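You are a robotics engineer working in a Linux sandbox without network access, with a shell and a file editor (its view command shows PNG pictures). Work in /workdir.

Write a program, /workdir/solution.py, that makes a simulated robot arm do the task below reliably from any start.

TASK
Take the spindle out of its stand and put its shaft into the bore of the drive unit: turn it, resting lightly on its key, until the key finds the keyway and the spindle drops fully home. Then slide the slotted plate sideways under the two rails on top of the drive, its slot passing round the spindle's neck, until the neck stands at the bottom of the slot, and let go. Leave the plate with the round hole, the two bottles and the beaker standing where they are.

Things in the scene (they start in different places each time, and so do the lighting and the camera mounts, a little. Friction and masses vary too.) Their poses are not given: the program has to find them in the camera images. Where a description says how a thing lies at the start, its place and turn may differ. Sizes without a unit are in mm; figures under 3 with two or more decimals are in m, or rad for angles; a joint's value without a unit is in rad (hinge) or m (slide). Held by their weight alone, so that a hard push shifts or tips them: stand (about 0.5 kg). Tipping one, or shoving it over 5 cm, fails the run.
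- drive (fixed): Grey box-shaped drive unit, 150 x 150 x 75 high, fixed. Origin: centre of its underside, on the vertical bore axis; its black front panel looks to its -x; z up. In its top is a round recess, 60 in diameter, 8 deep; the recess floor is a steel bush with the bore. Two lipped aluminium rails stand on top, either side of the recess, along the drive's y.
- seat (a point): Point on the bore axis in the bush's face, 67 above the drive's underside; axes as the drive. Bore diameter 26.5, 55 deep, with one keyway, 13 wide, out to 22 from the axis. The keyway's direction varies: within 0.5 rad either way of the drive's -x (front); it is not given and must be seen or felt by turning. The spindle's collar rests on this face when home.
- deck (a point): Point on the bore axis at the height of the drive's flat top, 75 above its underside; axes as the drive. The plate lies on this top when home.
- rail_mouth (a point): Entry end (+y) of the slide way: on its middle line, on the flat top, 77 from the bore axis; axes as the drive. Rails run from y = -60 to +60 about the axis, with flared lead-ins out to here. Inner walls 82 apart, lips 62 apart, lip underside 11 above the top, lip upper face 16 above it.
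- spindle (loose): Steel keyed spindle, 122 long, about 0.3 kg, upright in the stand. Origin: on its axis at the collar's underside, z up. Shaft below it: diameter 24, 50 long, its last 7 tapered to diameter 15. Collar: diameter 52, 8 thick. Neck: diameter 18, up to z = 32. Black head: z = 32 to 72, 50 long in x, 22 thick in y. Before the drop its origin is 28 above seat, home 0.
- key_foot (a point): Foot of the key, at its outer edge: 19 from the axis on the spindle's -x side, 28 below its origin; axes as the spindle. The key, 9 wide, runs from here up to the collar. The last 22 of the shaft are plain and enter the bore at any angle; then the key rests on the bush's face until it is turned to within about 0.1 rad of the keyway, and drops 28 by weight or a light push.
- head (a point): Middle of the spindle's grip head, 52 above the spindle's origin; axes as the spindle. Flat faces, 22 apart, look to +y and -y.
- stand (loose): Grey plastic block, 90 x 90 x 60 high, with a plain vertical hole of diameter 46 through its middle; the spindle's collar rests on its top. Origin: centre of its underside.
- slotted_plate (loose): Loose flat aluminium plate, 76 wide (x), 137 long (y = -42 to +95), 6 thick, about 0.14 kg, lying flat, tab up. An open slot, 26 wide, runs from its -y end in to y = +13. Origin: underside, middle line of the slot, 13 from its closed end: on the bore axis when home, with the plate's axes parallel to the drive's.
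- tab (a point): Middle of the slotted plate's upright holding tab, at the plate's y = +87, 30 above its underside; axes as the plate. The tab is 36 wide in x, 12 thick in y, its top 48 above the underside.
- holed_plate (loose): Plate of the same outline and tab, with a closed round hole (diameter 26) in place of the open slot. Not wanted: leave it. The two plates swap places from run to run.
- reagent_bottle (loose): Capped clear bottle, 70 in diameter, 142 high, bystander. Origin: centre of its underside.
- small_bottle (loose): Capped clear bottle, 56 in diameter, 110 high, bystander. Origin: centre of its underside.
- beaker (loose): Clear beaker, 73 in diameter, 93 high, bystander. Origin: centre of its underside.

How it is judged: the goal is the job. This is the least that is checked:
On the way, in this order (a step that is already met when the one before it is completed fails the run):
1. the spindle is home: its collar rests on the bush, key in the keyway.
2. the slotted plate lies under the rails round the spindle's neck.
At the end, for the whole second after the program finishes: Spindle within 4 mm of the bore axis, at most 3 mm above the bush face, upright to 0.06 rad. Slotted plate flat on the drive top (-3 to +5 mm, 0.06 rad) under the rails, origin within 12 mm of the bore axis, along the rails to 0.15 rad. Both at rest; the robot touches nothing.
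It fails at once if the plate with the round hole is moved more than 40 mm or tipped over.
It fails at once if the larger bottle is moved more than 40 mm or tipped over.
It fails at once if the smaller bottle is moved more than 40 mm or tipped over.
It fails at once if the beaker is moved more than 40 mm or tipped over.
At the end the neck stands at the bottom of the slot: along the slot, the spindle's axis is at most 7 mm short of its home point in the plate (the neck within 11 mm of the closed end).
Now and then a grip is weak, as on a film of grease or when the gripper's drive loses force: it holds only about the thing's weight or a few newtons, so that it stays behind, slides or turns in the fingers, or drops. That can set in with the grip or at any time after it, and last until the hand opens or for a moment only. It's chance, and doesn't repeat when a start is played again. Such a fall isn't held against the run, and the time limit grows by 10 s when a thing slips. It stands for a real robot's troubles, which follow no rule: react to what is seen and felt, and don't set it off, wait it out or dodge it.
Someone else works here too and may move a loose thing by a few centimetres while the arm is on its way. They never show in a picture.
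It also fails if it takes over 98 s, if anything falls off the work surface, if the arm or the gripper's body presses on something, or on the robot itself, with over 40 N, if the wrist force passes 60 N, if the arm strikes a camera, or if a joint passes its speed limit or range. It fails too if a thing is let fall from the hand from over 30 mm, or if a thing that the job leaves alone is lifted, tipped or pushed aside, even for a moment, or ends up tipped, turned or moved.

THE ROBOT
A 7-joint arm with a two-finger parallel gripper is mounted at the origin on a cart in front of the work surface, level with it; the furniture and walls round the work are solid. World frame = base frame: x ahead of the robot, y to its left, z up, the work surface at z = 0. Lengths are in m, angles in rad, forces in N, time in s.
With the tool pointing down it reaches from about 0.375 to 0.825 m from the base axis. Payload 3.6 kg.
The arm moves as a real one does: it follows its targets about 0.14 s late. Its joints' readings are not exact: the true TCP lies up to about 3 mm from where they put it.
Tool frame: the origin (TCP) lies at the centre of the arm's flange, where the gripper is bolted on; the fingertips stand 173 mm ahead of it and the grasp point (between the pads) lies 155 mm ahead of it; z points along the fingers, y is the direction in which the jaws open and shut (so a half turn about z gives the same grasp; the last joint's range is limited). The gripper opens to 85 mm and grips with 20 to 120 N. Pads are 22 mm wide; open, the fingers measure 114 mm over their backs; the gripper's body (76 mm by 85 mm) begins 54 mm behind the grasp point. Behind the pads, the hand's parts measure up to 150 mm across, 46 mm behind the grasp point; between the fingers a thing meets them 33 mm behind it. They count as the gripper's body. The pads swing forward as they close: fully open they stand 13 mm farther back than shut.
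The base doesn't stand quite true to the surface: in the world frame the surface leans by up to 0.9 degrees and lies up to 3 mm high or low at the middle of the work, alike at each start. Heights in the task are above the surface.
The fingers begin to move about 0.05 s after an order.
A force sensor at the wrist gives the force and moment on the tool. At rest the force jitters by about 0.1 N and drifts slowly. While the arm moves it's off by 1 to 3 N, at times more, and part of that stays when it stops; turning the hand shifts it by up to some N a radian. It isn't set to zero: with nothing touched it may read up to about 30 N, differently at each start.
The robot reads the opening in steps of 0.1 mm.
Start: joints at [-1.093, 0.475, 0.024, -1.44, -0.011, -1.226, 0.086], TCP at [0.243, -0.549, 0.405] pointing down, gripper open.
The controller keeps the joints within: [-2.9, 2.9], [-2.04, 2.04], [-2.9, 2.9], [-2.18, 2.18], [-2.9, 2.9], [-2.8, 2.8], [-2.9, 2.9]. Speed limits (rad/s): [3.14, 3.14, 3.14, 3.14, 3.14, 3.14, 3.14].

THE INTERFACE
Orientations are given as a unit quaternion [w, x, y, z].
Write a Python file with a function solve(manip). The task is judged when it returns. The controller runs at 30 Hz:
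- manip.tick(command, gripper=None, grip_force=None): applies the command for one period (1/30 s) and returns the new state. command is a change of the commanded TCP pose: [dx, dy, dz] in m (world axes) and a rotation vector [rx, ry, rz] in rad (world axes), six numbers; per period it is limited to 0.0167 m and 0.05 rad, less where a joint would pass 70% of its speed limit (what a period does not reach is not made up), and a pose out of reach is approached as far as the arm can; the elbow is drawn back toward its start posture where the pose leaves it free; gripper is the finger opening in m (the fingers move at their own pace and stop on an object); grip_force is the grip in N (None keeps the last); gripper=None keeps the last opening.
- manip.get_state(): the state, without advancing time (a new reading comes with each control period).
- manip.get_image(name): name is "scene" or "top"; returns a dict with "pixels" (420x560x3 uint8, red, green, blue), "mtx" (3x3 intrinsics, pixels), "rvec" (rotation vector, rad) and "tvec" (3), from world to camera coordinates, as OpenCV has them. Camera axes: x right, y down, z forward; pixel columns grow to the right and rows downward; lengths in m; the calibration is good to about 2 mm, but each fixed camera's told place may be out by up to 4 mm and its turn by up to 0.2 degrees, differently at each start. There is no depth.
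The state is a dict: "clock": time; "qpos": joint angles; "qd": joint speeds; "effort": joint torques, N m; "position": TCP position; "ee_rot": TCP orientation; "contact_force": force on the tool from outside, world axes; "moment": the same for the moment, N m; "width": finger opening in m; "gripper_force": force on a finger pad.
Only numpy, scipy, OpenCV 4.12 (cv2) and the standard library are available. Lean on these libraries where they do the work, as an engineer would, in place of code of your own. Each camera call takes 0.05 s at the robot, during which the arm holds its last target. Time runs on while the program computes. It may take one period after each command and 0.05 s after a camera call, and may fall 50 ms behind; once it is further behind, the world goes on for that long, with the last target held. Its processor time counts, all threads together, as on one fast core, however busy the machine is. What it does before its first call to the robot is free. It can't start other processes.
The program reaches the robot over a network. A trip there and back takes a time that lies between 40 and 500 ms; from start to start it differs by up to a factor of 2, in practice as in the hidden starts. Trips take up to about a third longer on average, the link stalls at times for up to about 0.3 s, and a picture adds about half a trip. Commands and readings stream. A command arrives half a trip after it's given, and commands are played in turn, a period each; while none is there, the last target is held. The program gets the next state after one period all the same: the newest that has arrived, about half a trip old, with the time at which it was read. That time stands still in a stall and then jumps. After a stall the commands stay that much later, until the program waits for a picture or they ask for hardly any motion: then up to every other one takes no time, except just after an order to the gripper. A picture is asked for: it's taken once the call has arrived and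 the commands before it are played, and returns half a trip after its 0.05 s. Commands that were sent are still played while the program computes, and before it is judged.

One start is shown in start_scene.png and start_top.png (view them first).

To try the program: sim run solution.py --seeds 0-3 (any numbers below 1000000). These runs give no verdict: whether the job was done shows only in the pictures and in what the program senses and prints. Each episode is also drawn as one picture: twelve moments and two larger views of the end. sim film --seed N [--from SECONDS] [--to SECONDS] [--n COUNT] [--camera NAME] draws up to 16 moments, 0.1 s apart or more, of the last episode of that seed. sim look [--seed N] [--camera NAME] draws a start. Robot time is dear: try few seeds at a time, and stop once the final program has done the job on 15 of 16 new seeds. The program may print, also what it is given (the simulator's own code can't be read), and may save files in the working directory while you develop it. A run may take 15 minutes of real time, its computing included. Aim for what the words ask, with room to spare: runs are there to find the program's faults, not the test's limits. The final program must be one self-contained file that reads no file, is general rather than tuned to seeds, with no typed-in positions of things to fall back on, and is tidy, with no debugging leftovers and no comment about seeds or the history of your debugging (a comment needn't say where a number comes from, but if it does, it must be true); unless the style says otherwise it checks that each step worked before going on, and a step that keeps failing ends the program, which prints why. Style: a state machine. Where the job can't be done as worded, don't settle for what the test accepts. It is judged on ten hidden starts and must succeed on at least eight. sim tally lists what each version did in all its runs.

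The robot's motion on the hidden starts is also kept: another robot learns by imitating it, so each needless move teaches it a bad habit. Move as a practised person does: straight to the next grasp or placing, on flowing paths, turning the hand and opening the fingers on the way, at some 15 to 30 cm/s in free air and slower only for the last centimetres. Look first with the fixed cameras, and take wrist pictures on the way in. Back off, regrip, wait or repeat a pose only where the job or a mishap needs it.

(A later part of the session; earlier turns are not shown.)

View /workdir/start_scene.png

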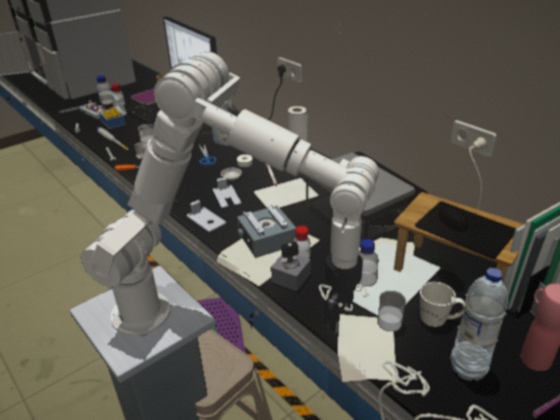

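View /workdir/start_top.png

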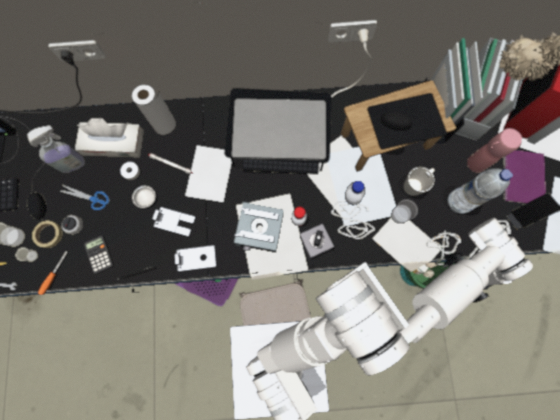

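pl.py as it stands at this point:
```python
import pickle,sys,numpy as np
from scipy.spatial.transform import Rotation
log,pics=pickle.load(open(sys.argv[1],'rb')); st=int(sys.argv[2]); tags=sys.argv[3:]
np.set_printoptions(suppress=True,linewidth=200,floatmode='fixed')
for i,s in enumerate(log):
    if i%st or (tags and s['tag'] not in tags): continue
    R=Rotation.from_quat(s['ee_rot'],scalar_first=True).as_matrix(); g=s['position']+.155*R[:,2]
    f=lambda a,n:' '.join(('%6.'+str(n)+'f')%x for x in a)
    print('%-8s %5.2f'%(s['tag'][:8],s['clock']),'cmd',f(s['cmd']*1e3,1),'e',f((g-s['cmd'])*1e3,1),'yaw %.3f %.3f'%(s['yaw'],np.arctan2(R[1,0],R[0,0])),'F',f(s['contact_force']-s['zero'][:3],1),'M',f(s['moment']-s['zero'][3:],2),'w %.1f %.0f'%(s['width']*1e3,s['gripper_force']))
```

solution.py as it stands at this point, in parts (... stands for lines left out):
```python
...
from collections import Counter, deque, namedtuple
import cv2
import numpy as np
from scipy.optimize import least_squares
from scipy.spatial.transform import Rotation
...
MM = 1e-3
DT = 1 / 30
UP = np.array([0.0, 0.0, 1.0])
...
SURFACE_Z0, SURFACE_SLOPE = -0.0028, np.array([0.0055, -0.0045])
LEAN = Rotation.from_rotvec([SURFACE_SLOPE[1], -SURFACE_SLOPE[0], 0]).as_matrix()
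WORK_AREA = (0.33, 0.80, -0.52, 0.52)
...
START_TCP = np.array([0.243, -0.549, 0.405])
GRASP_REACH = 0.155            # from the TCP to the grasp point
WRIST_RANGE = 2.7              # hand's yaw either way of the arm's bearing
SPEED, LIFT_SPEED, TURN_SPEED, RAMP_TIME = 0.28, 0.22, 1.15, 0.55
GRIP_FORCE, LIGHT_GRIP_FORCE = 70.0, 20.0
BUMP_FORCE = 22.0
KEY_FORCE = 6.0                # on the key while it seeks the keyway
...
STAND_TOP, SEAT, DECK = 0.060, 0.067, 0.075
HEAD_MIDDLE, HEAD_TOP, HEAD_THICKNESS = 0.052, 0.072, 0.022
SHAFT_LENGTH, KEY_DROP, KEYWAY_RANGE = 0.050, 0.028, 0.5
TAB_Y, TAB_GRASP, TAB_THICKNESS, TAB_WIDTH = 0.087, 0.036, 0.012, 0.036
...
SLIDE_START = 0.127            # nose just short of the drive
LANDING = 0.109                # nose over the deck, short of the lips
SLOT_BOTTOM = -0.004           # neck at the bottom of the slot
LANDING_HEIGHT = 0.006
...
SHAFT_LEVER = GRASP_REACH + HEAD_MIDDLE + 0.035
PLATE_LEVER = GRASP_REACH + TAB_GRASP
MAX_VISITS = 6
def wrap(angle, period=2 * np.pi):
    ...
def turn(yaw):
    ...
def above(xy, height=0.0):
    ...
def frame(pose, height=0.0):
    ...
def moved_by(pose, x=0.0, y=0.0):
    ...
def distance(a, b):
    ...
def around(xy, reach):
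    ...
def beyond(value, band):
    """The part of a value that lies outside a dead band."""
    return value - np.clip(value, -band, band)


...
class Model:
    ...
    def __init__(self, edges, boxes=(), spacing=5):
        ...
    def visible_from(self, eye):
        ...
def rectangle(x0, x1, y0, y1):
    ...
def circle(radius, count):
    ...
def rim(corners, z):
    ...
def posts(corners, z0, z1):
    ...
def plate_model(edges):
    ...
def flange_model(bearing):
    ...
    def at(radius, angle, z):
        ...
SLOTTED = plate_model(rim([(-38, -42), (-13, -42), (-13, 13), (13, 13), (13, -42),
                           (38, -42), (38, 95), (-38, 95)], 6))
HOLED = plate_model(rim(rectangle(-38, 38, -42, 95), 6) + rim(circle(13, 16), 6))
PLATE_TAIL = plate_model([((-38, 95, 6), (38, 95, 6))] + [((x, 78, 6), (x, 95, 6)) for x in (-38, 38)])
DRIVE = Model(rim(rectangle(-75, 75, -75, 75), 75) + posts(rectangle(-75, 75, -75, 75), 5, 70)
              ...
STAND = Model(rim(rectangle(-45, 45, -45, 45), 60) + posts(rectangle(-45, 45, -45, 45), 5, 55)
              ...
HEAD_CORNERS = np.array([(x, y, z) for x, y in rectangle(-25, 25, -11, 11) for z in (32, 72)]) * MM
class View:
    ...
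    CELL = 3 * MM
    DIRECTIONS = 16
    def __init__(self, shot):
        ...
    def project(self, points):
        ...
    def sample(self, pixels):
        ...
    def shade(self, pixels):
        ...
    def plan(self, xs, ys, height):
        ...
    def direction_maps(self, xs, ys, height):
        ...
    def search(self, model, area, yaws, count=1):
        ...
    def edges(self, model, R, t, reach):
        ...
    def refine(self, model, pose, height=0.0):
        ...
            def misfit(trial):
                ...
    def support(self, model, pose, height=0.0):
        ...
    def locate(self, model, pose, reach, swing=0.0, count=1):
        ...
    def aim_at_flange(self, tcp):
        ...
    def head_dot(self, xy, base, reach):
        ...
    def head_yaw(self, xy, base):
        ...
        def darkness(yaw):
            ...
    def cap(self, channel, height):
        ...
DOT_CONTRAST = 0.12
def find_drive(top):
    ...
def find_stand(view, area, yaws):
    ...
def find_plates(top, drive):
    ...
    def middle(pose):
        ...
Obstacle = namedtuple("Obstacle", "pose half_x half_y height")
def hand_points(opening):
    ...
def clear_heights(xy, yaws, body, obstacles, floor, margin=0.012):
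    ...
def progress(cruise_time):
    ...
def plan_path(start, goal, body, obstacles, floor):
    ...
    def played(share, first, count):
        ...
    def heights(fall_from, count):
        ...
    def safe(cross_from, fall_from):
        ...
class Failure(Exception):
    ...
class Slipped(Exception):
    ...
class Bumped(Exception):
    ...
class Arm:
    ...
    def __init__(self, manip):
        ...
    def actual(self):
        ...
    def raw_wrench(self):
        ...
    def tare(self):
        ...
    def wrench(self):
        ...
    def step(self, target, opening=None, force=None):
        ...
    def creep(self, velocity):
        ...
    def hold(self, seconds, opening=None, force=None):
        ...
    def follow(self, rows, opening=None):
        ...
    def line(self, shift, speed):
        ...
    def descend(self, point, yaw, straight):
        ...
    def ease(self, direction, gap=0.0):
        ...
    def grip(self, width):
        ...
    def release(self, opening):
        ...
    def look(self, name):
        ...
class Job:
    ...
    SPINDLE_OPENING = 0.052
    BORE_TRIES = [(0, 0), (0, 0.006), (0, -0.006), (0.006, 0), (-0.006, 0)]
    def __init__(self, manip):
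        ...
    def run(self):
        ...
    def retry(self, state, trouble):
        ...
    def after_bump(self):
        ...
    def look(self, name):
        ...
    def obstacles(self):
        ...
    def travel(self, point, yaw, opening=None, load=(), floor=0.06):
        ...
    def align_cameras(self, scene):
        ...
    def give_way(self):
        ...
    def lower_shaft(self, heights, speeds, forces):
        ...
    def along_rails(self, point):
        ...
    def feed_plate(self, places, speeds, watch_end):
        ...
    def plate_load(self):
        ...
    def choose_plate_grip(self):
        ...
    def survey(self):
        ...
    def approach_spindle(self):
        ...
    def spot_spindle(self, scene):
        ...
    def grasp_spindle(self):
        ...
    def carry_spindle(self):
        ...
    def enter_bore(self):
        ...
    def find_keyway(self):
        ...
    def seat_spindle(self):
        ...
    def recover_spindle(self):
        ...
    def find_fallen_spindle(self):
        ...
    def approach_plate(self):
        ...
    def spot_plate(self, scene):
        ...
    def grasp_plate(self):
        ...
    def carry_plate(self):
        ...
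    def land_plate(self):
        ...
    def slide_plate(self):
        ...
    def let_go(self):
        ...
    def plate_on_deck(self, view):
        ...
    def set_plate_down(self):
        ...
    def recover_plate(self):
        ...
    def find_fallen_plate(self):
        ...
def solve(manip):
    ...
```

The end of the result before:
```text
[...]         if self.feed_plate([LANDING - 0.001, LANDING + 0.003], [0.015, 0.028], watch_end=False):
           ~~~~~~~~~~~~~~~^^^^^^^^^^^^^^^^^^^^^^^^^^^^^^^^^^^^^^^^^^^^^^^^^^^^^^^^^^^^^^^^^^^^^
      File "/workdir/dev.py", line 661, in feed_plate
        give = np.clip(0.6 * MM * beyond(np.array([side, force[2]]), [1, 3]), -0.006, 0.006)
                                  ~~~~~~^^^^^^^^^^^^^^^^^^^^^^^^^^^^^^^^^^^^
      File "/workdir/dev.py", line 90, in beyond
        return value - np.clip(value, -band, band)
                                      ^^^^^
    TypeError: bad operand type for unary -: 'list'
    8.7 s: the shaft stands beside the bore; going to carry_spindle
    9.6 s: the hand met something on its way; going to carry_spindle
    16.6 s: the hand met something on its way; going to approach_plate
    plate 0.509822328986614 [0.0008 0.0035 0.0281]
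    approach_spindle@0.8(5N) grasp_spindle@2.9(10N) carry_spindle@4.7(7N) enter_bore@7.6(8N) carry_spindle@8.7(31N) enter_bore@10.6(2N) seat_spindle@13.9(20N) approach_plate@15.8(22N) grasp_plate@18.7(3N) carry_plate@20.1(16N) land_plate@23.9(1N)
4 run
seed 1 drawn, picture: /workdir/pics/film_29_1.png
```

```bash
cd /workdir; sed -i 's/np.clip(value, -band, band)/np.clip(value, np.negative(band), band)/' solution.py; python3 pl.py logs/L2.pkl 3 | awk '$2>4.3 && $2<9'; echo;  python3 pl.py logs/L2.pkl 2 | awk '$2>13.4 && $2<17.3 || $2>18.3 && $2<20'; echo; python3 pl.py logs/L4.pkl 3 | awk '$2>4.2 && $2<5 || $2>7.3 && $2<9.8'
```

```bash
cd /workdir; cat > t11.py <<'E'
from solution import *; import pickle,glob,sys
np.set_printoptions(suppress=True,linewidth=200,precision=1)
for k in sys.argv[1:]:
    log,pics=pickle.load(open(f'logs/L{k}.pkl','rb'))
    top=View(pics[0][1]); s0=View(pics[1][1]); s1=View(pics[2][1]); dr=find_drive(top); raw=s0.locate(DRIVE,dr,.02)[1]-dr
    s2=View(pics[1][1]); s2.aim_at_flange(START_TCP); st=s2.locate(DRIVE,dr,.02)[1]-dr
    s1.aim_at_flange(pics[2][2]['position']); s0.R=s1.R; sh=s0.locate(DRIVE,dr,.02)[1]-dr
    seat=[s for s in log if s['tag']=='seat_spindle']
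    if not seat: continue
    s=seat[-1]; R=Rotation.from_quat(s['ee_rot'],scalar_first=True).as_matrix(); g=s['position']+.24*R[:,2]; m=s['moment']-s['zero'][3:]
    t=(g[:2]-dr[:2])*1e3
    print(k,'drive',dr[:2]*1e3,'truth-top',t,'| -raw',t-raw[:2]*1e3,'-start',t-st[:2]*1e3,'-hover',t-sh[:2]*1e3,'side',np.array([-m[1],m[0]])/.24)
E
python3 t11.py 1 2 3 4
```

```text
grasp_sp  4.34 cmd  493.7 -337.0  113.4 e    0.1    0.9    6.6 yaw -0.091 -0.094 F    0.9   -0.2   -0.4 M   0.00   0.01   0.00 w 52.0 0
grasp_sp  4.46 cmd  493.7 -337.0  113.4 e    0.2    0.8    1.7 yaw -0.091 -0.094 F    0.2    0.0    0.2 M  -0.01   0.01   0.00 w 52.0 0
grasp_sp  4.53 cmd  493.7 -337.0  113.4 e    0.2    0.7    0.5 yaw -0.091 -0.094 F    0.2   -0.1    0.3 M  -0.01   0.01   0.00 w 52.0 0
grasp_sp  4.64 cmd  493.7 -337.0  113.4 e   -0.2    0.7   -0.2 yaw -0.091 -0.095 F    0.6   -0.2    0.6 M  -0.02   0.01  -0.00 w 50.6 0
grasp_sp  4.72 cmd  493.7 -337.0  113.4 e   -0.7    0.9   -0.6 yaw -0.091 -0.095 F    0.7   -0.4    0.3 M  -0.01   0.01   0.00 w 38.7 0
grasp_sp  4.85 cmd  493.7 -337.0  113.4 e   -1.3    1.0   -0.7 yaw -0.091 -0.095 F    0.8   -0.4   -0.2 M  -0.03   0.04  -0.00 w 21.7 66
carry_sp  4.92 cmd  493.7 -337.0  113.6 e   -1.2    1.0   -0.9 yaw -0.091 -0.096 F    0.5   -0.3    3.3 M  -0.00   0.04  -0.00 w 21.7 67
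carry_sp  5.06 cmd  493.7 -337.0  116.0 e   -1.2    1.0   -3.4 yaw -0.091 -0.096 F    0.4    0.1    1.5 M  -0.01   0.03   0.00 w 21.2 78
carry_sp  5.15 cmd  493.7 -337.0  124.3 e   -1.2    1.0  -11.7 yaw -0.091 -0.096 F    0.3   -0.2   -0.1 M  -0.03   0.03   0.00 w 21.7 23
carry_sp  5.24 cmd  493.7 -337.0  139.8 e   -1.2    1.0  -27.0 yaw -0.091 -0.096 F    0.4   -0.1   -2.3 M  -0.02   0.02   0.00 w 21.7 22
carry_sp  5.35 cmd  493.7 -337.0  160.0 e   -0.9    0.8  -45.6 yaw -0.091 -0.096 F    0.2   -0.3   -2.4 M  -0.09   0.02  -0.00 w 21.7 22
carry_sp  5.43 cmd  493.7 -337.0  181.4 e   -1.0    0.7  -61.1 yaw -0.091 -0.096 F    0.2    0.6   -2.2 M   0.05   0.00   0.00 w 21.7 18
carry_sp  5.55 cmd  493.8 -337.0  202.9 e   -1.0    0.5  -64.3 yaw -0.091 -0.096 F   -0.3    0.3   -1.4 M   0.07  -0.00   0.00 w 21.6 13
carry_sp  5.65 cmd  494.2 -335.4  223.8 e   -1.0   -1.2  -65.4 yaw -0.089 -0.095 F    0.1    0.2   -0.7 M  -0.00   0.00   0.00 w 14.8 0
recover_  5.72 cmd  494.7 -333.8  230.2 e   -1.1   -3.1  -57.6 yaw -0.088 -0.096 F    1.1   -0.8    0.5 M  -0.01   0.01  -0.01 w 4.2 0
recover_  5.84 cmd  494.7 -333.8  230.2 e   -0.9   -3.3  -30.9 yaw -0.088 -0.096 F    0.2   -0.3    0.7 M   0.00  -0.00   0.00 w 0.0 0
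approach  5.95 cmd  494.7 -333.8  230.2 e   -0.5   -2.8  -10.3 yaw -0.088 -0.096 F   -0.1   -0.6    1.1 M  -0.02   0.01   0.00 w 5.9 0
approach  6.04 cmd  494.2 -335.4  228.9 e    0.7    1.1   -2.4 yaw -0.089 -0.093 F    0.3    0.2    0.7 M   0.00   0.01  -0.00 w 19.6 0
approach  6.15 cmd  493.7 -337.0  221.2 e    1.9    5.0    7.0 yaw -0.091 -0.089 F    0.4    0.2    0.1 M   0.00   0.01  -0.00 w 35.8 0
approach  6.25 cmd  493.7 -337.0  206.8 e    2.8    6.3   21.9 yaw -0.091 -0.086 F    0.7   -0.3    0.1 M   0.02  -0.00   0.01 w 50.5 0
approach  6.35 cmd  493.7 -337.0  196.3 e    1.7    4.2   32.6 yaw -0.091 -0.089 F    0.3    0.4    0.2 M   0.01   0.02   0.00 w 52.0 0
approach  6.45 cmd  493.7 -337.0  193.5 e    3.6    0.5   29.8 yaw -0.091 -0.092 F    1.3   -0.9    1.8 M  -0.05  -0.03  -0.00 w 52.0 0
grasp_sp  6.89 cmd  493.7 -337.0  193.3 e   -1.7   -2.5    0.5 yaw -0.091 -0.100 F    0.4    0.1   -0.3 M   0.01   0.00   0.00 w 52.0 0
grasp_sp  6.98 cmd  493.7 -337.0  191.7 e   -0.9   -1.3    1.8 yaw -0.091 -0.098 F    0.1    0.0   -0.6 M   0.01  -0.00  -0.01 w 52.0 0
grasp_sp  7.05 cmd  493.7 -337.0  186.3 e   -0.6   -0.7    7.1 yaw -0.091 -0.097 F   -0.2   -0.0   -0.7 M   0.01   0.01  -0.00 w 52.0 0
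grasp_sp  7.18 cmd  493.7 -337.0  176.1 e   -0.0    0.1   16.7 yaw -0.091 -0.095 F   -0.3    0.1   -0.3 M   0.01   0.00   0.00 w 52.0 0
grasp_sp  7.28 cmd  493.7 -337.0  162.8 e    0.1    0.3   27.8 yaw -0.091 -0.095 F   -0.2   -0.5    0.5 M   0.01   0.00  -0.01 w 52.0 0
grasp_sp  7.39 cmd  493.7 -337.0  148.7 e    0.2    0.4   34.6 yaw -0.091 -0.095 F   -0.6    0.2   -0.5 M   0.00   0.00   0.00 w 52.0 0
grasp_sp  7.46 cmd  493.7 -337.0  135.0 e    0.1    0.4   41.6 yaw -0.091 -0.095 F    0.1   -0.1   -0.5 M   0.02  -0.00  -0.01 w 52.0 0
grasp_sp  7.56 cmd  493.7 -337.0  123.5 e    0.0    0.4   40.4 yaw -0.091 -0.095 F    0.4   -0.0   -0.3 M   0.01  -0.00  -0.01 w 52.0 0
grasp_sp  7.69 cmd  493.7 -337.0  116.4 e   -0.0    0.4   29.1 yaw -0.091 -0.095 F   -0.3   -0.1   -1.1 M   0.02  -0.00  -0.01 w 52.0 0
grasp_sp  7.75 cmd  493.7 -337.0  113.8 e   -0.1    0.4   23.9 yaw -0.091 -0.095 F   -0.2    0.0   -1.7 M   0.02   0.00   0.00 w 52.0 0
grasp_sp  7.86 cmd  493.7 -337.0  113.4 e   -0.2    0.5   11.8 yaw -0.091 -0.095 F   -0.6   -0.1    0.4 M   0.00   0.01  -0.00 w 52.0 0
grasp_sp  7.98 cmd  493.7 -337.0  113.4 e   -0.3    0.4    3.2 yaw -0.091 -0.095 F    0.2    0.4    0.5 M  -0.01  -0.00   0.00 w 52.0 0
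grasp_sp  8.07 cmd  493.7 -337.0  113.4 e   -0.2    0.3    0.8 yaw -0.091 -0.095 F    0.1    0.5    0.9 M  -0.01   0.01   0.00 w 52.0 0
grasp_sp  8.17 cmd  493.7 -337.0  113.4 e   -0.1    0.2    0.1 yaw -0.091 -0.095 F    0.4    0.2    0.6 M  -0.01   0.01  -0.00 w 52.0 0
grasp_sp  8.29 cmd  493.7 -337.0  113.4 e   -0.1    0.3   -0.2 yaw -0.091 -0.095 F    0.3    0.6    0.5 M  -0.00   0.00  -0.00 w 40.0 0
grasp_sp  8.38 cmd  493.7 -337.0  113.4 e   -0.3    0.4   -0.3 yaw -0.091 -0.095 F    0.1    0.2    0.7 M  -0.00   0.00  -0.00 w 26.2 0
carry_sp  8.48 cmd  493.7 -337.0  113.4 e   -0.2    0.4   -0.2 yaw -0.091 -0.095 F    1.0   -0.1    1.0 M  -0.05  -0.01   0.00 w 21.2 69
carry_sp  8.58 cmd  493.7 -337.0  114.0 e   -0.3    0.4   -0.8 yaw -0.091 -0.095 F    1.4   -0.2    3.7 M  -0.08  -0.15  -0.00 w 21.2 69
carry_sp  8.68 cmd  493.7 -337.0  118.0 e   -0.3    0.4   -4.8 yaw -0.091 -0.095 F    2.2   -0.4    6.2 M  -0.14  -0.30  -0.00 w 21.2 69
carry_sp  8.78 cmd  493.7 -337.0  128.8 e   -0.4    0.5  -15.6 yaw -0.091 -0.095 F    2.2   -0.7    6.1 M  -0.15  -0.31   0.00 w 21.2 70
carry_sp  8.88 cmd  493.7 -337.0  146.3 e   -0.6    0.6  -33.1 yaw -0.091 -0.095 F    2.2   -1.0    3.3 M  -0.19  -0.25   0.00 w 21.2 70
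carry_sp  8.97 cmd  493.7 -337.0  167.3 e   -2.5    2.0  -53.2 yaw -0.091 -0.096 F    0.4    0.2   -4.6 M   0.02   0.01   0.00 w 21.2 69

enter_bo 13.43 cmd  588.7  -37.5  147.5 e   -0.3    0.7    1.3 yaw 0.201 0.198 F   -0.2   -0.4    0.1 M   0.09   0.06  -0.00 w 21.2 69
enter_bo 13.51 cmd  588.7  -37.5  147.2 e   -0.2    0.7    1.2 yaw 0.201 0.198 F   -0.1   -0.1    0.3 M   0.09   0.07   0.00 w 21.2 69
enter_bo 13.58 cmd  588.7  -37.5  147.0 e   -0.2    0.7    1.1 yaw 0.201 0.198 F   -0.4   -0.5    0.1 M   0.09   0.08  -0.01 w 21.2 69
enter_bo 13.65 cmd  588.7  -37.5  146.7 e   -0.2    0.7    1.1 yaw 0.201 0.198 F   -0.1   -0.2    0.3 M   0.09   0.08   0.01 w 21.2 69
enter_bo 13.68 cmd  588.7  -37.5  146.4 e   -0.2    0.7    1.3 yaw 0.201 0.198 F   -0.2   -0.3    0.2 M   0.08   0.09   0.00 w 21.2 69
enter_bo 13.77 cmd  588.7  -37.5  146.2 e   -0.1    0.8    1.4 yaw 0.201 0.198 F   -0.3   -0.0    2.9 M   0.10   0.19  -0.00 w 21.2 69
enter_bo 13.83 cmd  588.7  -37.5  145.9 e   -0.1    0.8    1.6 yaw 0.201 0.198 F   -0.6   -0.3    5.8 M   0.03   0.28  -0.01 w 21.2 69
find_key 13.92 cmd  588.7  -37.5  147.5 e   -0.0    0.8   -0.1 yaw 0.187 0.198 F   -0.8   -0.0    9.1 M   0.08   0.43  -0.00 w 21.2 70
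find_key 13.99 cmd  588.7  -37.5  147.6 e    0.0    0.8   -0.1 yaw 0.159 0.198 F   -1.1   -0.0   11.9 M   0.07   0.54  -0.01 w 21.2 70
find_key 14.04 cmd  588.7  -37.5  147.6 e    0.0    0.9   -0.2 yaw 0.131 0.199 F   -1.3   -0.1   13.1 M   0.04   0.60  -0.01 w 21.2 70
find_key 14.12 cmd  588.7  -37.5  147.7 e    0.1    0.9   -0.3 yaw 0.103 0.199 F   -1.6   -0.1   15.1 M   0.05   0.68  -0.01 w 21.2 70
find_key 14.18 cmd  588.6  -37.5  147.8 e    0.1    0.9   -0.4 yaw 0.075 0.199 F   -0.8   -0.2   14.6 M   0.02   0.50  -0.00 w 21.2 70
find_key 14.25 cmd  588.6  -37.5  147.9 e   -0.1    0.8   -0.5 yaw 0.047 0.190 F    0.8   -0.4   12.1 M   0.01   0.05   0.04 w 21.2 70
find_key 14.32 cmd  588.6  -37.5  148.0 e   -0.2    0.8   -0.6 yaw 0.019 0.170 F    0.9    0.0   12.2 M  -0.02   0.06   0.04 w 21.2 70
find_key 14.38 cmd  588.6  -37.5  148.1 e   -0.3    0.8   -0.6 yaw -0.009 0.145 F    0.7   -0.8   11.4 M  -0.02   0.08   0.05 w 21.2 70
find_key 14.44 cmd  588.6  -37.5  148.2 e   -0.3    0.8   -0.7 yaw -0.037 0.122 F    0.7   -0.8   11.7 M  -0.03   0.06   0.04 w 21.2 70
find_key 14.52 cmd  588.6  -37.5  148.3 e   -0.4    0.8   -0.7 yaw -0.065 0.091 F    0.6   -0.8   10.1 M  -0.03   0.01   0.04 w 21.2 70
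find_key 14.58 cmd  588.6  -37.5  148.3 e   -0.5    0.8   -0.8 yaw -0.093 0.064 F    0.3   -0.2   10.0 M  -0.04   0.00   0.04 w 21.2 70
find_key 14.64 cmd  588.6  -37.5  148.4 e   -0.5    0.8   -0.9 yaw -0.121 0.039 F    0.6   -0.2   10.0 M  -0.05  -0.01   0.04 w 21.2 70
find_key 14.71 cmd  588.6  -37.5  148.4 e   -0.5    0.8   -0.9 yaw -0.149 0.011 F    1.1   -0.5    9.3 M  -0.04  -0.02   0.04 w 21.2 70
find_key 14.78 cmd  588.6  -37.5  148.5 e   -0.6    0.7   -0.9 yaw -0.177 -0.021 F    0.4   -0.7    9.0 M  -0.04  -0.02   0.04 w 21.2 70
find_key 14.84 cmd  588.6  -37.5  148.5 e   -0.6    0.7   -1.0 yaw -0.205 -0.045 F    0.6   -1.0    8.4 M  -0.03  -0.03   0.04 w 21.2 70
find_key 14.92 cmd  588.6  -37.5  148.6 e   -0.7    0.7   -1.0 yaw -0.233 -0.077 F    0.1   -0.9    8.4 M  -0.02  -0.04   0.04 w 21.2 70
find_key 14.98 cmd  588.6  -37.5  148.6 e   -0.7    0.7   -1.0 yaw -0.261 -0.105 F    0.2   -0.9    8.4 M   0.01  -0.05   0.04 w 21.2 70
find_key 15.04 cmd  588.6  -37.5  148.6 e   -0.7    0.7   -1.1 yaw -0.289 -0.129 F    0.4   -1.1    8.2 M   0.00  -0.05   0.04 w 21.2 70
find_key 15.11 cmd  588.6  -37.5  148.7 e   -0.8    0.8   -1.1 yaw -0.317 -0.157 F   -0.0   -0.5    7.9 M   0.02  -0.07   0.04 w 21.2 70
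find_key 15.18 cmd  588.6  -37.5  148.7 e   -0.8    0.8   -1.1 yaw -0.345 -0.189 F    0.5   -0.3    7.5 M   0.03  -0.08   0.04 w 21.2 70
find_key 15.25 cmd  588.6  -37.5  148.7 e   -0.7    0.8   -1.1 yaw -0.373 -0.217 F    0.3   -0.5    7.1 M   0.04  -0.08   0.05 w 21.2 70
find_key 15.30 cmd  588.6  -37.5  148.7 e   -0.7    0.9   -1.2 yaw -0.401 -0.238 F    0.7   -0.6    7.5 M   0.05  -0.09   0.06 w 21.2 70
find_key 15.39 cmd  588.6  -37.5  148.7 e   -0.7    0.9   -1.2 yaw -0.429 -0.276 F    0.6   -0.9    7.5 M   0.04  -0.10   0.06 w 21.2 70
find_key 15.44 cmd  588.6  -37.5  148.8 e   -0.7    0.9   -1.2 yaw -0.457 -0.297 F    1.0   -0.7    7.4 M   0.04  -0.10   0.05 w 21.2 70
find_key 15.52 cmd  588.6  -37.5  148.8 e   -0.8    0.9   -1.2 yaw -0.485 -0.329 F    0.6   -1.1    7.2 M   0.04  -0.12   0.06 w 21.2 70
find_key 15.57 cmd  588.6  -37.5  148.8 e   -0.8    0.9   -1.2 yaw -0.513 -0.350 F    0.6   -0.4    7.2 M   0.04  -0.12   0.06 w 21.2 70
find_key 15.65 cmd  588.6  -37.5  148.8 e   -0.8    0.9   -1.2 yaw -0.541 -0.385 F    1.1   -0.8    6.6 M   0.02  -0.13   0.05 w 21.2 70
find_key 15.71 cmd  588.6  -37.5  148.8 e   -0.8    0.9   -1.3 yaw -0.569 -0.409 F    1.1   -1.1    6.7 M   0.02  -0.14   0.06 w 21.2 70
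find_key 15.78 cmd  588.6  -37.5  148.8 e   -0.8    0.8   -1.3 yaw -0.597 -0.441 F    0.8   -0.8    6.8 M  -0.00  -0.14   0.06 w 21.2 70
find_key 15.85 cmd  588.6  -37.5  148.8 e   -0.8    0.8   -1.3 yaw -0.625 -0.469 F    0.6   -0.9    6.6 M  -0.02  -0.15   0.06 w 21.2 70
find_key 15.92 cmd  588.6  -37.5  148.8 e   -0.8    0.8   -1.3 yaw -0.653 -0.497 F    0.7   -0.3    6.2 M   0.00  -0.16   0.06 w 21.2 70
find_key 15.98 cmd  588.6  -37.5  148.9 e   -0.8    0.9   -1.4 yaw -0.681 -0.525 F    1.1   -1.4    5.8 M   0.01  -0.16   0.07 w 21.2 70
find_key 16.05 cmd  588.6  -37.5  148.9 e   -0.8    0.9   -1.4 yaw -0.709 -0.553 F    0.7   -1.1    5.7 M   0.03  -0.18   0.07 w 21.2 69
find_key 16.12 cmd  588.6  -37.5  148.9 e   -0.8    1.0   -1.5 yaw -0.737 -0.581 F    0.5   -1.0    5.0 M   0.03  -0.19   0.07 w 21.2 69
find_key 16.19 cmd  588.6  -37.5  148.8 e   -0.8    1.0   -1.6 yaw -0.765 -0.612 F    1.0   -1.1    3.5 M   0.01  -0.20   0.06 w 21.2 69
find_key 16.23 cmd  588.6  -37.5  148.8 e   -0.8    1.1   -2.0 yaw -0.793 -0.631 F    1.2   -1.9    0.2 M  -0.08  -0.21   0.06 w 21.2 69
find_key 16.31 cmd  588.6  -37.5  148.7 e   -0.9    1.1   -2.3 yaw -0.807 -0.663 F    0.9   -1.0    0.6 M  -0.04  -0.23   0.06 w 21.2 69
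find_key 16.38 cmd  588.6  -37.5  148.6 e   -0.8    1.1   -2.2 yaw -0.807 -0.694 F    0.6   -1.6    0.4 M  -0.04  -0.25   0.06 w 21.2 69
find_key 16.45 cmd  588.6  -37.5  148.4 e   -0.8    1.1   -2.1 yaw -0.807 -0.722 F    0.7   -1.3   -0.2 M  -0.05  -0.24   0.06 w 21.2 69
find_key 16.51 cmd  588.6  -37.5  148.2 e   -0.8    1.1   -1.8 yaw -0.807 -0.746 F    1.0   -1.8    0.3 M  -0.06  -0.25   0.06 w 21.2 69
find_key 16.57 cmd  588.6  -37.5  147.9 e   -0.8    1.1   -1.6 yaw -0.807 -0.771 F    0.9   -1.9    0.3 M  -0.06  -0.26   0.06 w 21.2 69
find_key 16.65 cmd  588.6  -37.5  147.5 e   -0.9    1.1   -1.1 yaw -0.807 -0.794 F    0.6   -1.5   -0.1 M  -0.06  -0.24   0.06 w 21.2 69
find_key 16.71 cmd  588.6  -37.5  147.2 e   -0.9    1.2   -0.5 yaw -0.807 -0.803 F    0.5   -1.8   -0.0 M  -0.13  -0.24   0.06 w 21.2 69
find_key 16.76 cmd  588.6  -37.5  146.8 e   -0.9    1.2   -0.1 yaw -0.807 -0.807 F    0.2   -2.2    0.2 M  -0.16  -0.22   0.06 w 21.2 69
find_key 16.79 cmd  588.6  -37.5  146.4 e   -0.8    1.2    0.2 yaw -0.807 -0.809 F    0.6   -2.0   -0.1 M  -0.15  -0.22   0.06 w 21.2 69
find_key 16.79 cmd  588.6  -37.5  146.2 e   -0.8    1.2    0.4 yaw -0.807 -0.809 F    0.6   -2.0   -0.1 M  -0.15  -0.22   0.06 w 21.2 69
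find_key 16.99 cmd  588.6  -37.5  146.2 e   -0.2    1.0   -0.2 yaw -0.807 -0.811 F    0.5   -1.5    0.2 M  -0.01  -0.20   0.06 w 21.2 69
find_key 17.05 cmd  588.6  -37.5  145.8 e   -0.1    1.0    0.0 yaw -0.807 -0.811 F    0.4   -1.2    0.1 M   0.04  -0.20   0.06 w 21.2 69
find_key 17.11 cmd  588.6  -37.5  145.4 e   -0.1    1.0    0.3 yaw -0.807 -0.811 F    0.4   -1.0   -0.0 M   0.06  -0.21   0.07 w 21.2 69
find_key 17.18 cmd  588.6  -37.5  145.0 e   -0.0    1.0    0.6 yaw -0.807 -0.810 F    0.2   -1.6   -0.1 M  -0.05  -0.21   0.06 w 21.2 69
seat_spi 17.25 cmd  588.6  -37.5  143.8 e    0.2    1.0    1.5 yaw -0.807 -0.810 F    0.5   -1.2   -0.1 M  -0.01  -0.20   0.06 w 21.2 69
seat_spi 18.32 cmd  588.6  -37.4  120.3 e    0.1    0.8    5.0 yaw -0.807 -0.811 F    0.9    0.8    0.5 M   0.42  -0.18   0.06 w 21.2 69
seat_spi 18.38 cmd  588.6  -37.4  120.0 e   -0.0    0.8    3.6 yaw -0.807 -0.811 F    0.7    0.5    0.6 M   0.46  -0.16   0.06 w 21.2 69
seat_spi 18.45 cmd  588.6  -37.4  119.6 e   -0.1    0.8    2.6 yaw -0.807 -0.811 F    0.4    1.3    0.5 M   0.49  -0.16   0.06 w 21.2 69
seat_spi 18.51 cmd  588.6  -37.4  119.3 e   -0.1    0.7    2.2 yaw -0.807 -0.811 F    0.4    1.5    0.0 M   0.52  -0.16   0.06 w 21.2 69
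seat_spi 18.57 cmd  588.6  -37.4  119.0 e   -0.1    0.7    1.9 yaw -0.807 -0.811 F    0.2    1.6    0.3 M   0.57  -0.15   0.06 w 21.2 69
seat_spi 18.64 cmd  588.6  -37.4  118.6 e   -0.1    0.7    1.8 yaw -0.807 -0.811 F    0.2    1.7    0.7 M   0.60  -0.15   0.06 w 21.2 69
seat_spi 18.72 cmd  588.6  -37.3  118.3 e   -0.1    0.6    1.7 yaw -0.807 -0.811 F    0.3    1.7    0.6 M   0.64  -0.15   0.06 w 21.2 69
seat_spi 18.77 cmd  588.6  -37.3  118.0 e   -0.1    0.6    1.8 yaw -0.807 -0.811 F    0.5    1.7    0.7 M   0.66  -0.15   0.06 w 21.2 69
seat_spi 18.84 cmd  588.6  -37.3  117.6 e   -0.0    0.6    2.1 yaw -0.807 -0.812 F   -1.2    2.8    6.9 M   0.76   0.17   0.03 w 21.2 69
seat_spi 18.91 cmd  588.6  -37.2  119.7 e   -0.0    0.6   -0.0 yaw -0.807 -0.812 F   -3.0    3.4   12.1 M   0.86   0.45   0.01 w 21.2 70
seat_spi 18.97 cmd  588.6  -37.2  119.7 e    0.1    0.6   -0.1 yaw -0.807 -0.811 F   -3.6    4.3   15.8 M   0.91   0.58   0.01 w 21.2 71
seat_spi 18.97 cmd  588.6  -37.2  119.7 e    0.1    0.6   -0.1 yaw -0.807 -0.811 F   -3.6    4.3   15.8 M   0.91   0.58   0.01 w 21.2 71
seat_spi 18.97 cmd  588.6  -37.2  119.7 e    0.1    0.6   -0.1 yaw -0.807 -0.811 F   -3.6    4.3   15.8 M   0.91   0.58   0.01 w 21.2 71
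approach 19.18 cmd  588.6  -37.2  119.7 e    0.3    0.7   -0.2 yaw -0.807 -0.811 F   -7.9    5.4   29.7 M   1.12   1.29  -0.00 w 21.2 72
approach 19.25 cmd  588.5  -37.0  120.3 e    0.5    0.5   -0.9 yaw -0.807 -0.811 F   -3.6    3.9   20.6 M   1.06   0.81   0.00 w 21.9 27
approach 19.31 cmd  588.3  -36.7  121.5 e    1.8   -1.3   -3.2 yaw -0.807 -0.811 F    0.5   -1.4    2.5 M  -0.12  -0.21   0.06 w 29.6 0
approach 19.38 cmd  588.0  -36.3  122.6 e    1.6   -3.7   -4.5 yaw -0.807 -0.815 F    0.8   -1.5    1.7 M  -0.13  -0.22   0.06 w 40.6 0
approach 19.44 cmd  587.8  -35.9  123.7 e    1.5   -5.7   -5.6 yaw -0.807 -0.818 F    1.0   -1.9    2.9 M  -0.17  -0.23   0.06 w 42.0 0
approach 19.52 cmd  587.7  -35.7  124.3 e    1.0   -6.8   -6.2 yaw -0.807 -0.819 F    0.5   -2.6    3.6 M  -0.20  -0.21   0.06 w 42.5 0
approach 19.57 cmd  587.7  -35.7  124.3 e    0.9   -5.3   -6.5 yaw -0.807 -0.818 F    0.5   -1.5    2.8 M  -0.14  -0.24   0.06 w 50.4 0
approach 19.65 cmd  587.7  -35.7  124.3 e    0.5   -4.3   -6.1 yaw -0.807 -0.816 F    0.6   -1.8    3.0 M  -0.15  -0.22   0.06 w 60.9 0
approach 19.72 cmd  587.7  -35.7  124.3 e    0.3   -3.7   -4.9 yaw -0.807 -0.816 F    0.6   -2.3    3.3 M  -0.15  -0.22   0.06 w 62.0 0
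approach 19.77 cmd  587.7  -35.7  124.3 e    0.1   -3.1   -3.7 yaw -0.807 -0.815 F    0.8   -1.8    3.5 M  -0.16  -0.22   0.06 w 62.0 0
approach 19.85 cmd  587.7  -35.7  124.3 e    0.0   -1.6   -2.0 yaw -0.807 -0.814 F    0.2   -2.1    3.2 M  -0.14  -0.23   0.06 w 62.0 0
approach 19.92 cmd  587.7  -35.7  124.3 e    0.0   -0.8   -1.2 yaw -0.807 -0.813 F    0.2   -1.6    3.1 M  -0.14  -0.22   0.06 w 62.0 0
approach 19.98 cmd  587.7  -35.7  125.3 e   -0.0   -0.3   -1.8 yaw -0.807 -0.812 F    0.5   -1.7    3.1 M  -0.15  -0.22   0.06 w 62.0 0

grasp_sp  4.27 cmd  450.4 -388.9  113.4 e   -0.1    0.1    0.1 yaw -0.691 -0.696 F    0.4    0.2    0.1 M   0.00  -0.01   0.01 w 52.0 0
grasp_sp  4.36 cmd  450.4 -388.9  113.4 e    0.0    0.3   -0.1 yaw -0.691 -0.695 F    0.4    0.1    0.5 M  -0.00  -0.01   0.01 w 52.0 0
grasp_sp  4.47 cmd  450.4 -388.9  113.4 e   -0.2    0.5   -0.3 yaw -0.691 -0.695 F    0.3    0.2    0.4 M   0.00  -0.00   0.00 w 47.2 0
grasp_sp  4.58 cmd  450.4 -388.9  113.4 e   -0.0    0.8   -0.5 yaw -0.691 -0.694 F    1.2    0.5    1.2 M   0.09  -0.17   0.01 w 32.5 0
grasp_sp  4.65 cmd  450.4 -388.9  113.4 e    0.3    1.5   -0.5 yaw -0.691 -0.692 F   -0.0   -0.3   10.3 M  -0.20   0.12   0.05 w 21.7 52
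carry_sp  4.78 cmd  450.4 -388.9  113.6 e    0.3    1.8   -0.6 yaw -0.691 -0.693 F    1.9   -0.4    5.9 M  -0.10  -0.26   0.01 w 21.5 67
carry_sp  4.88 cmd  450.4 -388.9  116.0 e    0.3    1.7   -3.0 yaw -0.691 -0.693 F    1.0   -0.0    6.3 M  -0.04  -0.04  -0.01 w 21.5 67
carry_sp  4.97 cmd  450.4 -388.9  124.1 e    0.3    1.7  -11.1 yaw -0.691 -0.693 F    0.6    0.3    6.4 M  -0.01  -0.01  -0.00 w 21.5 67
carry_sp  7.38 cmd  489.7   65.2  184.0 e   -4.2  -25.8   21.8 yaw -0.706 -0.706 F   -0.2    0.4   -3.5 M   0.09   0.00   0.01 w 21.5 67
carry_sp  7.47 cmd  489.7   65.2  174.7 e   -2.5   -8.4   31.3 yaw -0.706 -0.706 F    0.5    2.0   -2.4 M   0.14  -0.03   0.01 w 21.5 67
enter_bo  7.57 cmd  489.7   65.2  173.1 e   -1.6   -0.3   32.3 yaw -0.706 -0.705 F    0.4   -0.5    0.8 M  -0.03  -0.04  -0.01 w 21.5 67
enter_bo  7.67 cmd  489.7   65.2  173.1 e   -1.0    2.1   28.0 yaw -0.706 -0.706 F   -0.9   -0.7    1.4 M  -0.10   0.17  -0.01 w 21.5 67
enter_bo  7.78 cmd  489.7   65.2  172.4 e    2.0    2.0   18.1 yaw -0.706 -0.709 F    1.3   -1.4   -0.6 M  -0.04  -0.12  -0.00 w 21.5 67
enter_bo  7.88 cmd  489.7   65.2  171.4 e    0.5    0.5    8.0 yaw -0.706 -0.711 F    1.0   -0.5   -1.7 M  -0.05  -0.02  -0.01 w 21.5 67
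enter_bo  7.97 cmd  489.7   65.2  170.4 e    0.1   -1.6    4.4 yaw -0.706 -0.714 F    0.1   -0.3   -1.5 M  -0.05  -0.02  -0.00 w 21.5 67
enter_bo  8.07 cmd  489.7   65.2  169.4 e    0.5   -4.2    4.1 yaw -0.706 -0.718 F    0.2   -1.9   -1.4 M  -0.17  -0.06  -0.00 w 21.5 67
enter_bo  8.17 cmd  489.7   65.2  168.4 e    0.1   -2.1    4.4 yaw -0.706 -0.715 F    0.0   -1.1   -1.1 M  -0.04  -0.03  -0.00 w 21.5 67
enter_bo  8.27 cmd  489.7   65.2  167.4 e   -0.0    0.1    4.4 yaw -0.706 -0.711 F    0.1   -0.2   -0.8 M  -0.04  -0.04   0.00 w 21.5 67
enter_bo  8.38 cmd  489.7   65.2  166.4 e   -0.2    0.9    4.2 yaw -0.706 -0.709 F    0.1   -0.4   -1.0 M  -0.04  -0.04  -0.00 w 21.5 67
enter_bo  8.48 cmd  489.7   65.2  165.4 e   -0.2    0.7    4.0 yaw -0.706 -0.709 F   -0.3   -0.7   -0.8 M  -0.05  -0.04  -0.00 w 21.5 67
enter_bo  8.57 cmd  489.7   65.2  164.4 e   -0.1    0.3    4.2 yaw -0.706 -0.710 F   -0.1   -0.7   -1.2 M  -0.06  -0.04   0.00 w 21.5 67
enter_bo  8.66 cmd  489.7   65.2  163.2 e    0.0   -0.1    4.9 yaw -0.706 -0.711 F   -0.6   -0.2    7.6 M   0.09   0.21  -0.01 w 21.5 68
carry_sp  8.77 cmd  489.7   65.2  168.6 e    0.0    0.2   -0.9 yaw -0.706 -0.710 F   -2.3   -0.5   15.5 M  -0.14   0.61  -0.03 w 21.5 68
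carry_sp  8.88 cmd  489.7   65.2  174.5 e    0.0    0.4   -7.0 yaw -0.706 -0.709 F   -3.7   -1.1   23.4 M  -0.26   1.01  -0.04 w 21.5 69
carry_sp  8.97 cmd  489.6   65.3  182.1 e    0.2    0.5  -14.9 yaw -0.706 -0.708 F   -5.3   -0.7   31.0 M  -0.24   1.46  -0.05 w 21.5 70
carry_sp  9.07 cmd  489.3   65.4  177.9 e    1.3    2.4  -13.2 yaw -0.706 -0.706 F    1.1    0.1   -1.9 M   0.09  -0.13   0.00 w 21.5 67
carry_sp  9.18 cmd  489.0   65.5  173.7 e   -0.2    2.8   -8.5 yaw -0.706 -0.702 F    1.8    0.5    0.7 M   0.29  -0.55   0.02 w 21.5 67
carry_sp  9.28 cmd  488.9   65.5  172.3 e   -1.2    1.7   -3.4 yaw -0.706 -0.704 F    0.8   -1.1   -1.7 M  -0.06  -0.05   0.00 w 21.5 67
carry_sp  9.36 cmd  488.9   65.5  172.3 e   -1.8   -0.1    3.3 yaw -0.706 -0.708 F    0.0   -1.1    0.7 M  -0.09   0.01   0.00 w 21.5 67
carry_sp  9.47 cmd  488.9   65.5  172.3 e    0.2   -1.4    4.8 yaw -0.706 -0.713 F    0.5   -0.4   -0.9 M  -0.03  -0.04  -0.00 w 21.5 67
carry_sp  9.56 cmd  488.9   65.5  172.3 e    1.7   -2.6    4.9 yaw -0.706 -0.716 F    0.2   -1.6   -0.5 M  -0.11  -0.03   0.01 w 21.5 67
carry_sp  9.68 cmd  488.9   65.5  172.8 e    1.9   -1.2    2.4 yaw -0.706 -0.714 F    0.4   -0.7   -0.7 M  -0.05  -0.02   0.01 w 21.5 67
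carry_sp  9.78 cmd  488.9   65.5  179.1 e    1.1   -0.6   -5.2 yaw -0.706 -0.712 F    0.2   -1.0   -0.8 M  -0.07  -0.03  -0.00 w 21.5 67
```

```text
1 drive [439.8  94.4] truth-top [-1.  -5.9] | -raw [-6.3 -3.5] -start [-0.4  0.5] -hover [-0.8  1.3] side [ 0.1 -0.2]
2 drive [593.  -34.4] truth-top [-3.6 -2.6] | -raw [ 0.6 -9. ] -start [0.9 0. ] -hover [0.6 0.5] side [-4.9  4.5]
3 drive [487.8 -51.7] truth-top [0.2 2.7] | -raw [2.1 0. ] -start [5.1 4.4] -hover [1.6 2.4] side [-2.9  1.2]
4 drive [490.3  72.1] truth-top [ 2.  -1.2] | -raw [ 3.9 -1.1] -start [2.9 4.9] -hover [2.6 5.7] side [-3.2 -0.2]
```

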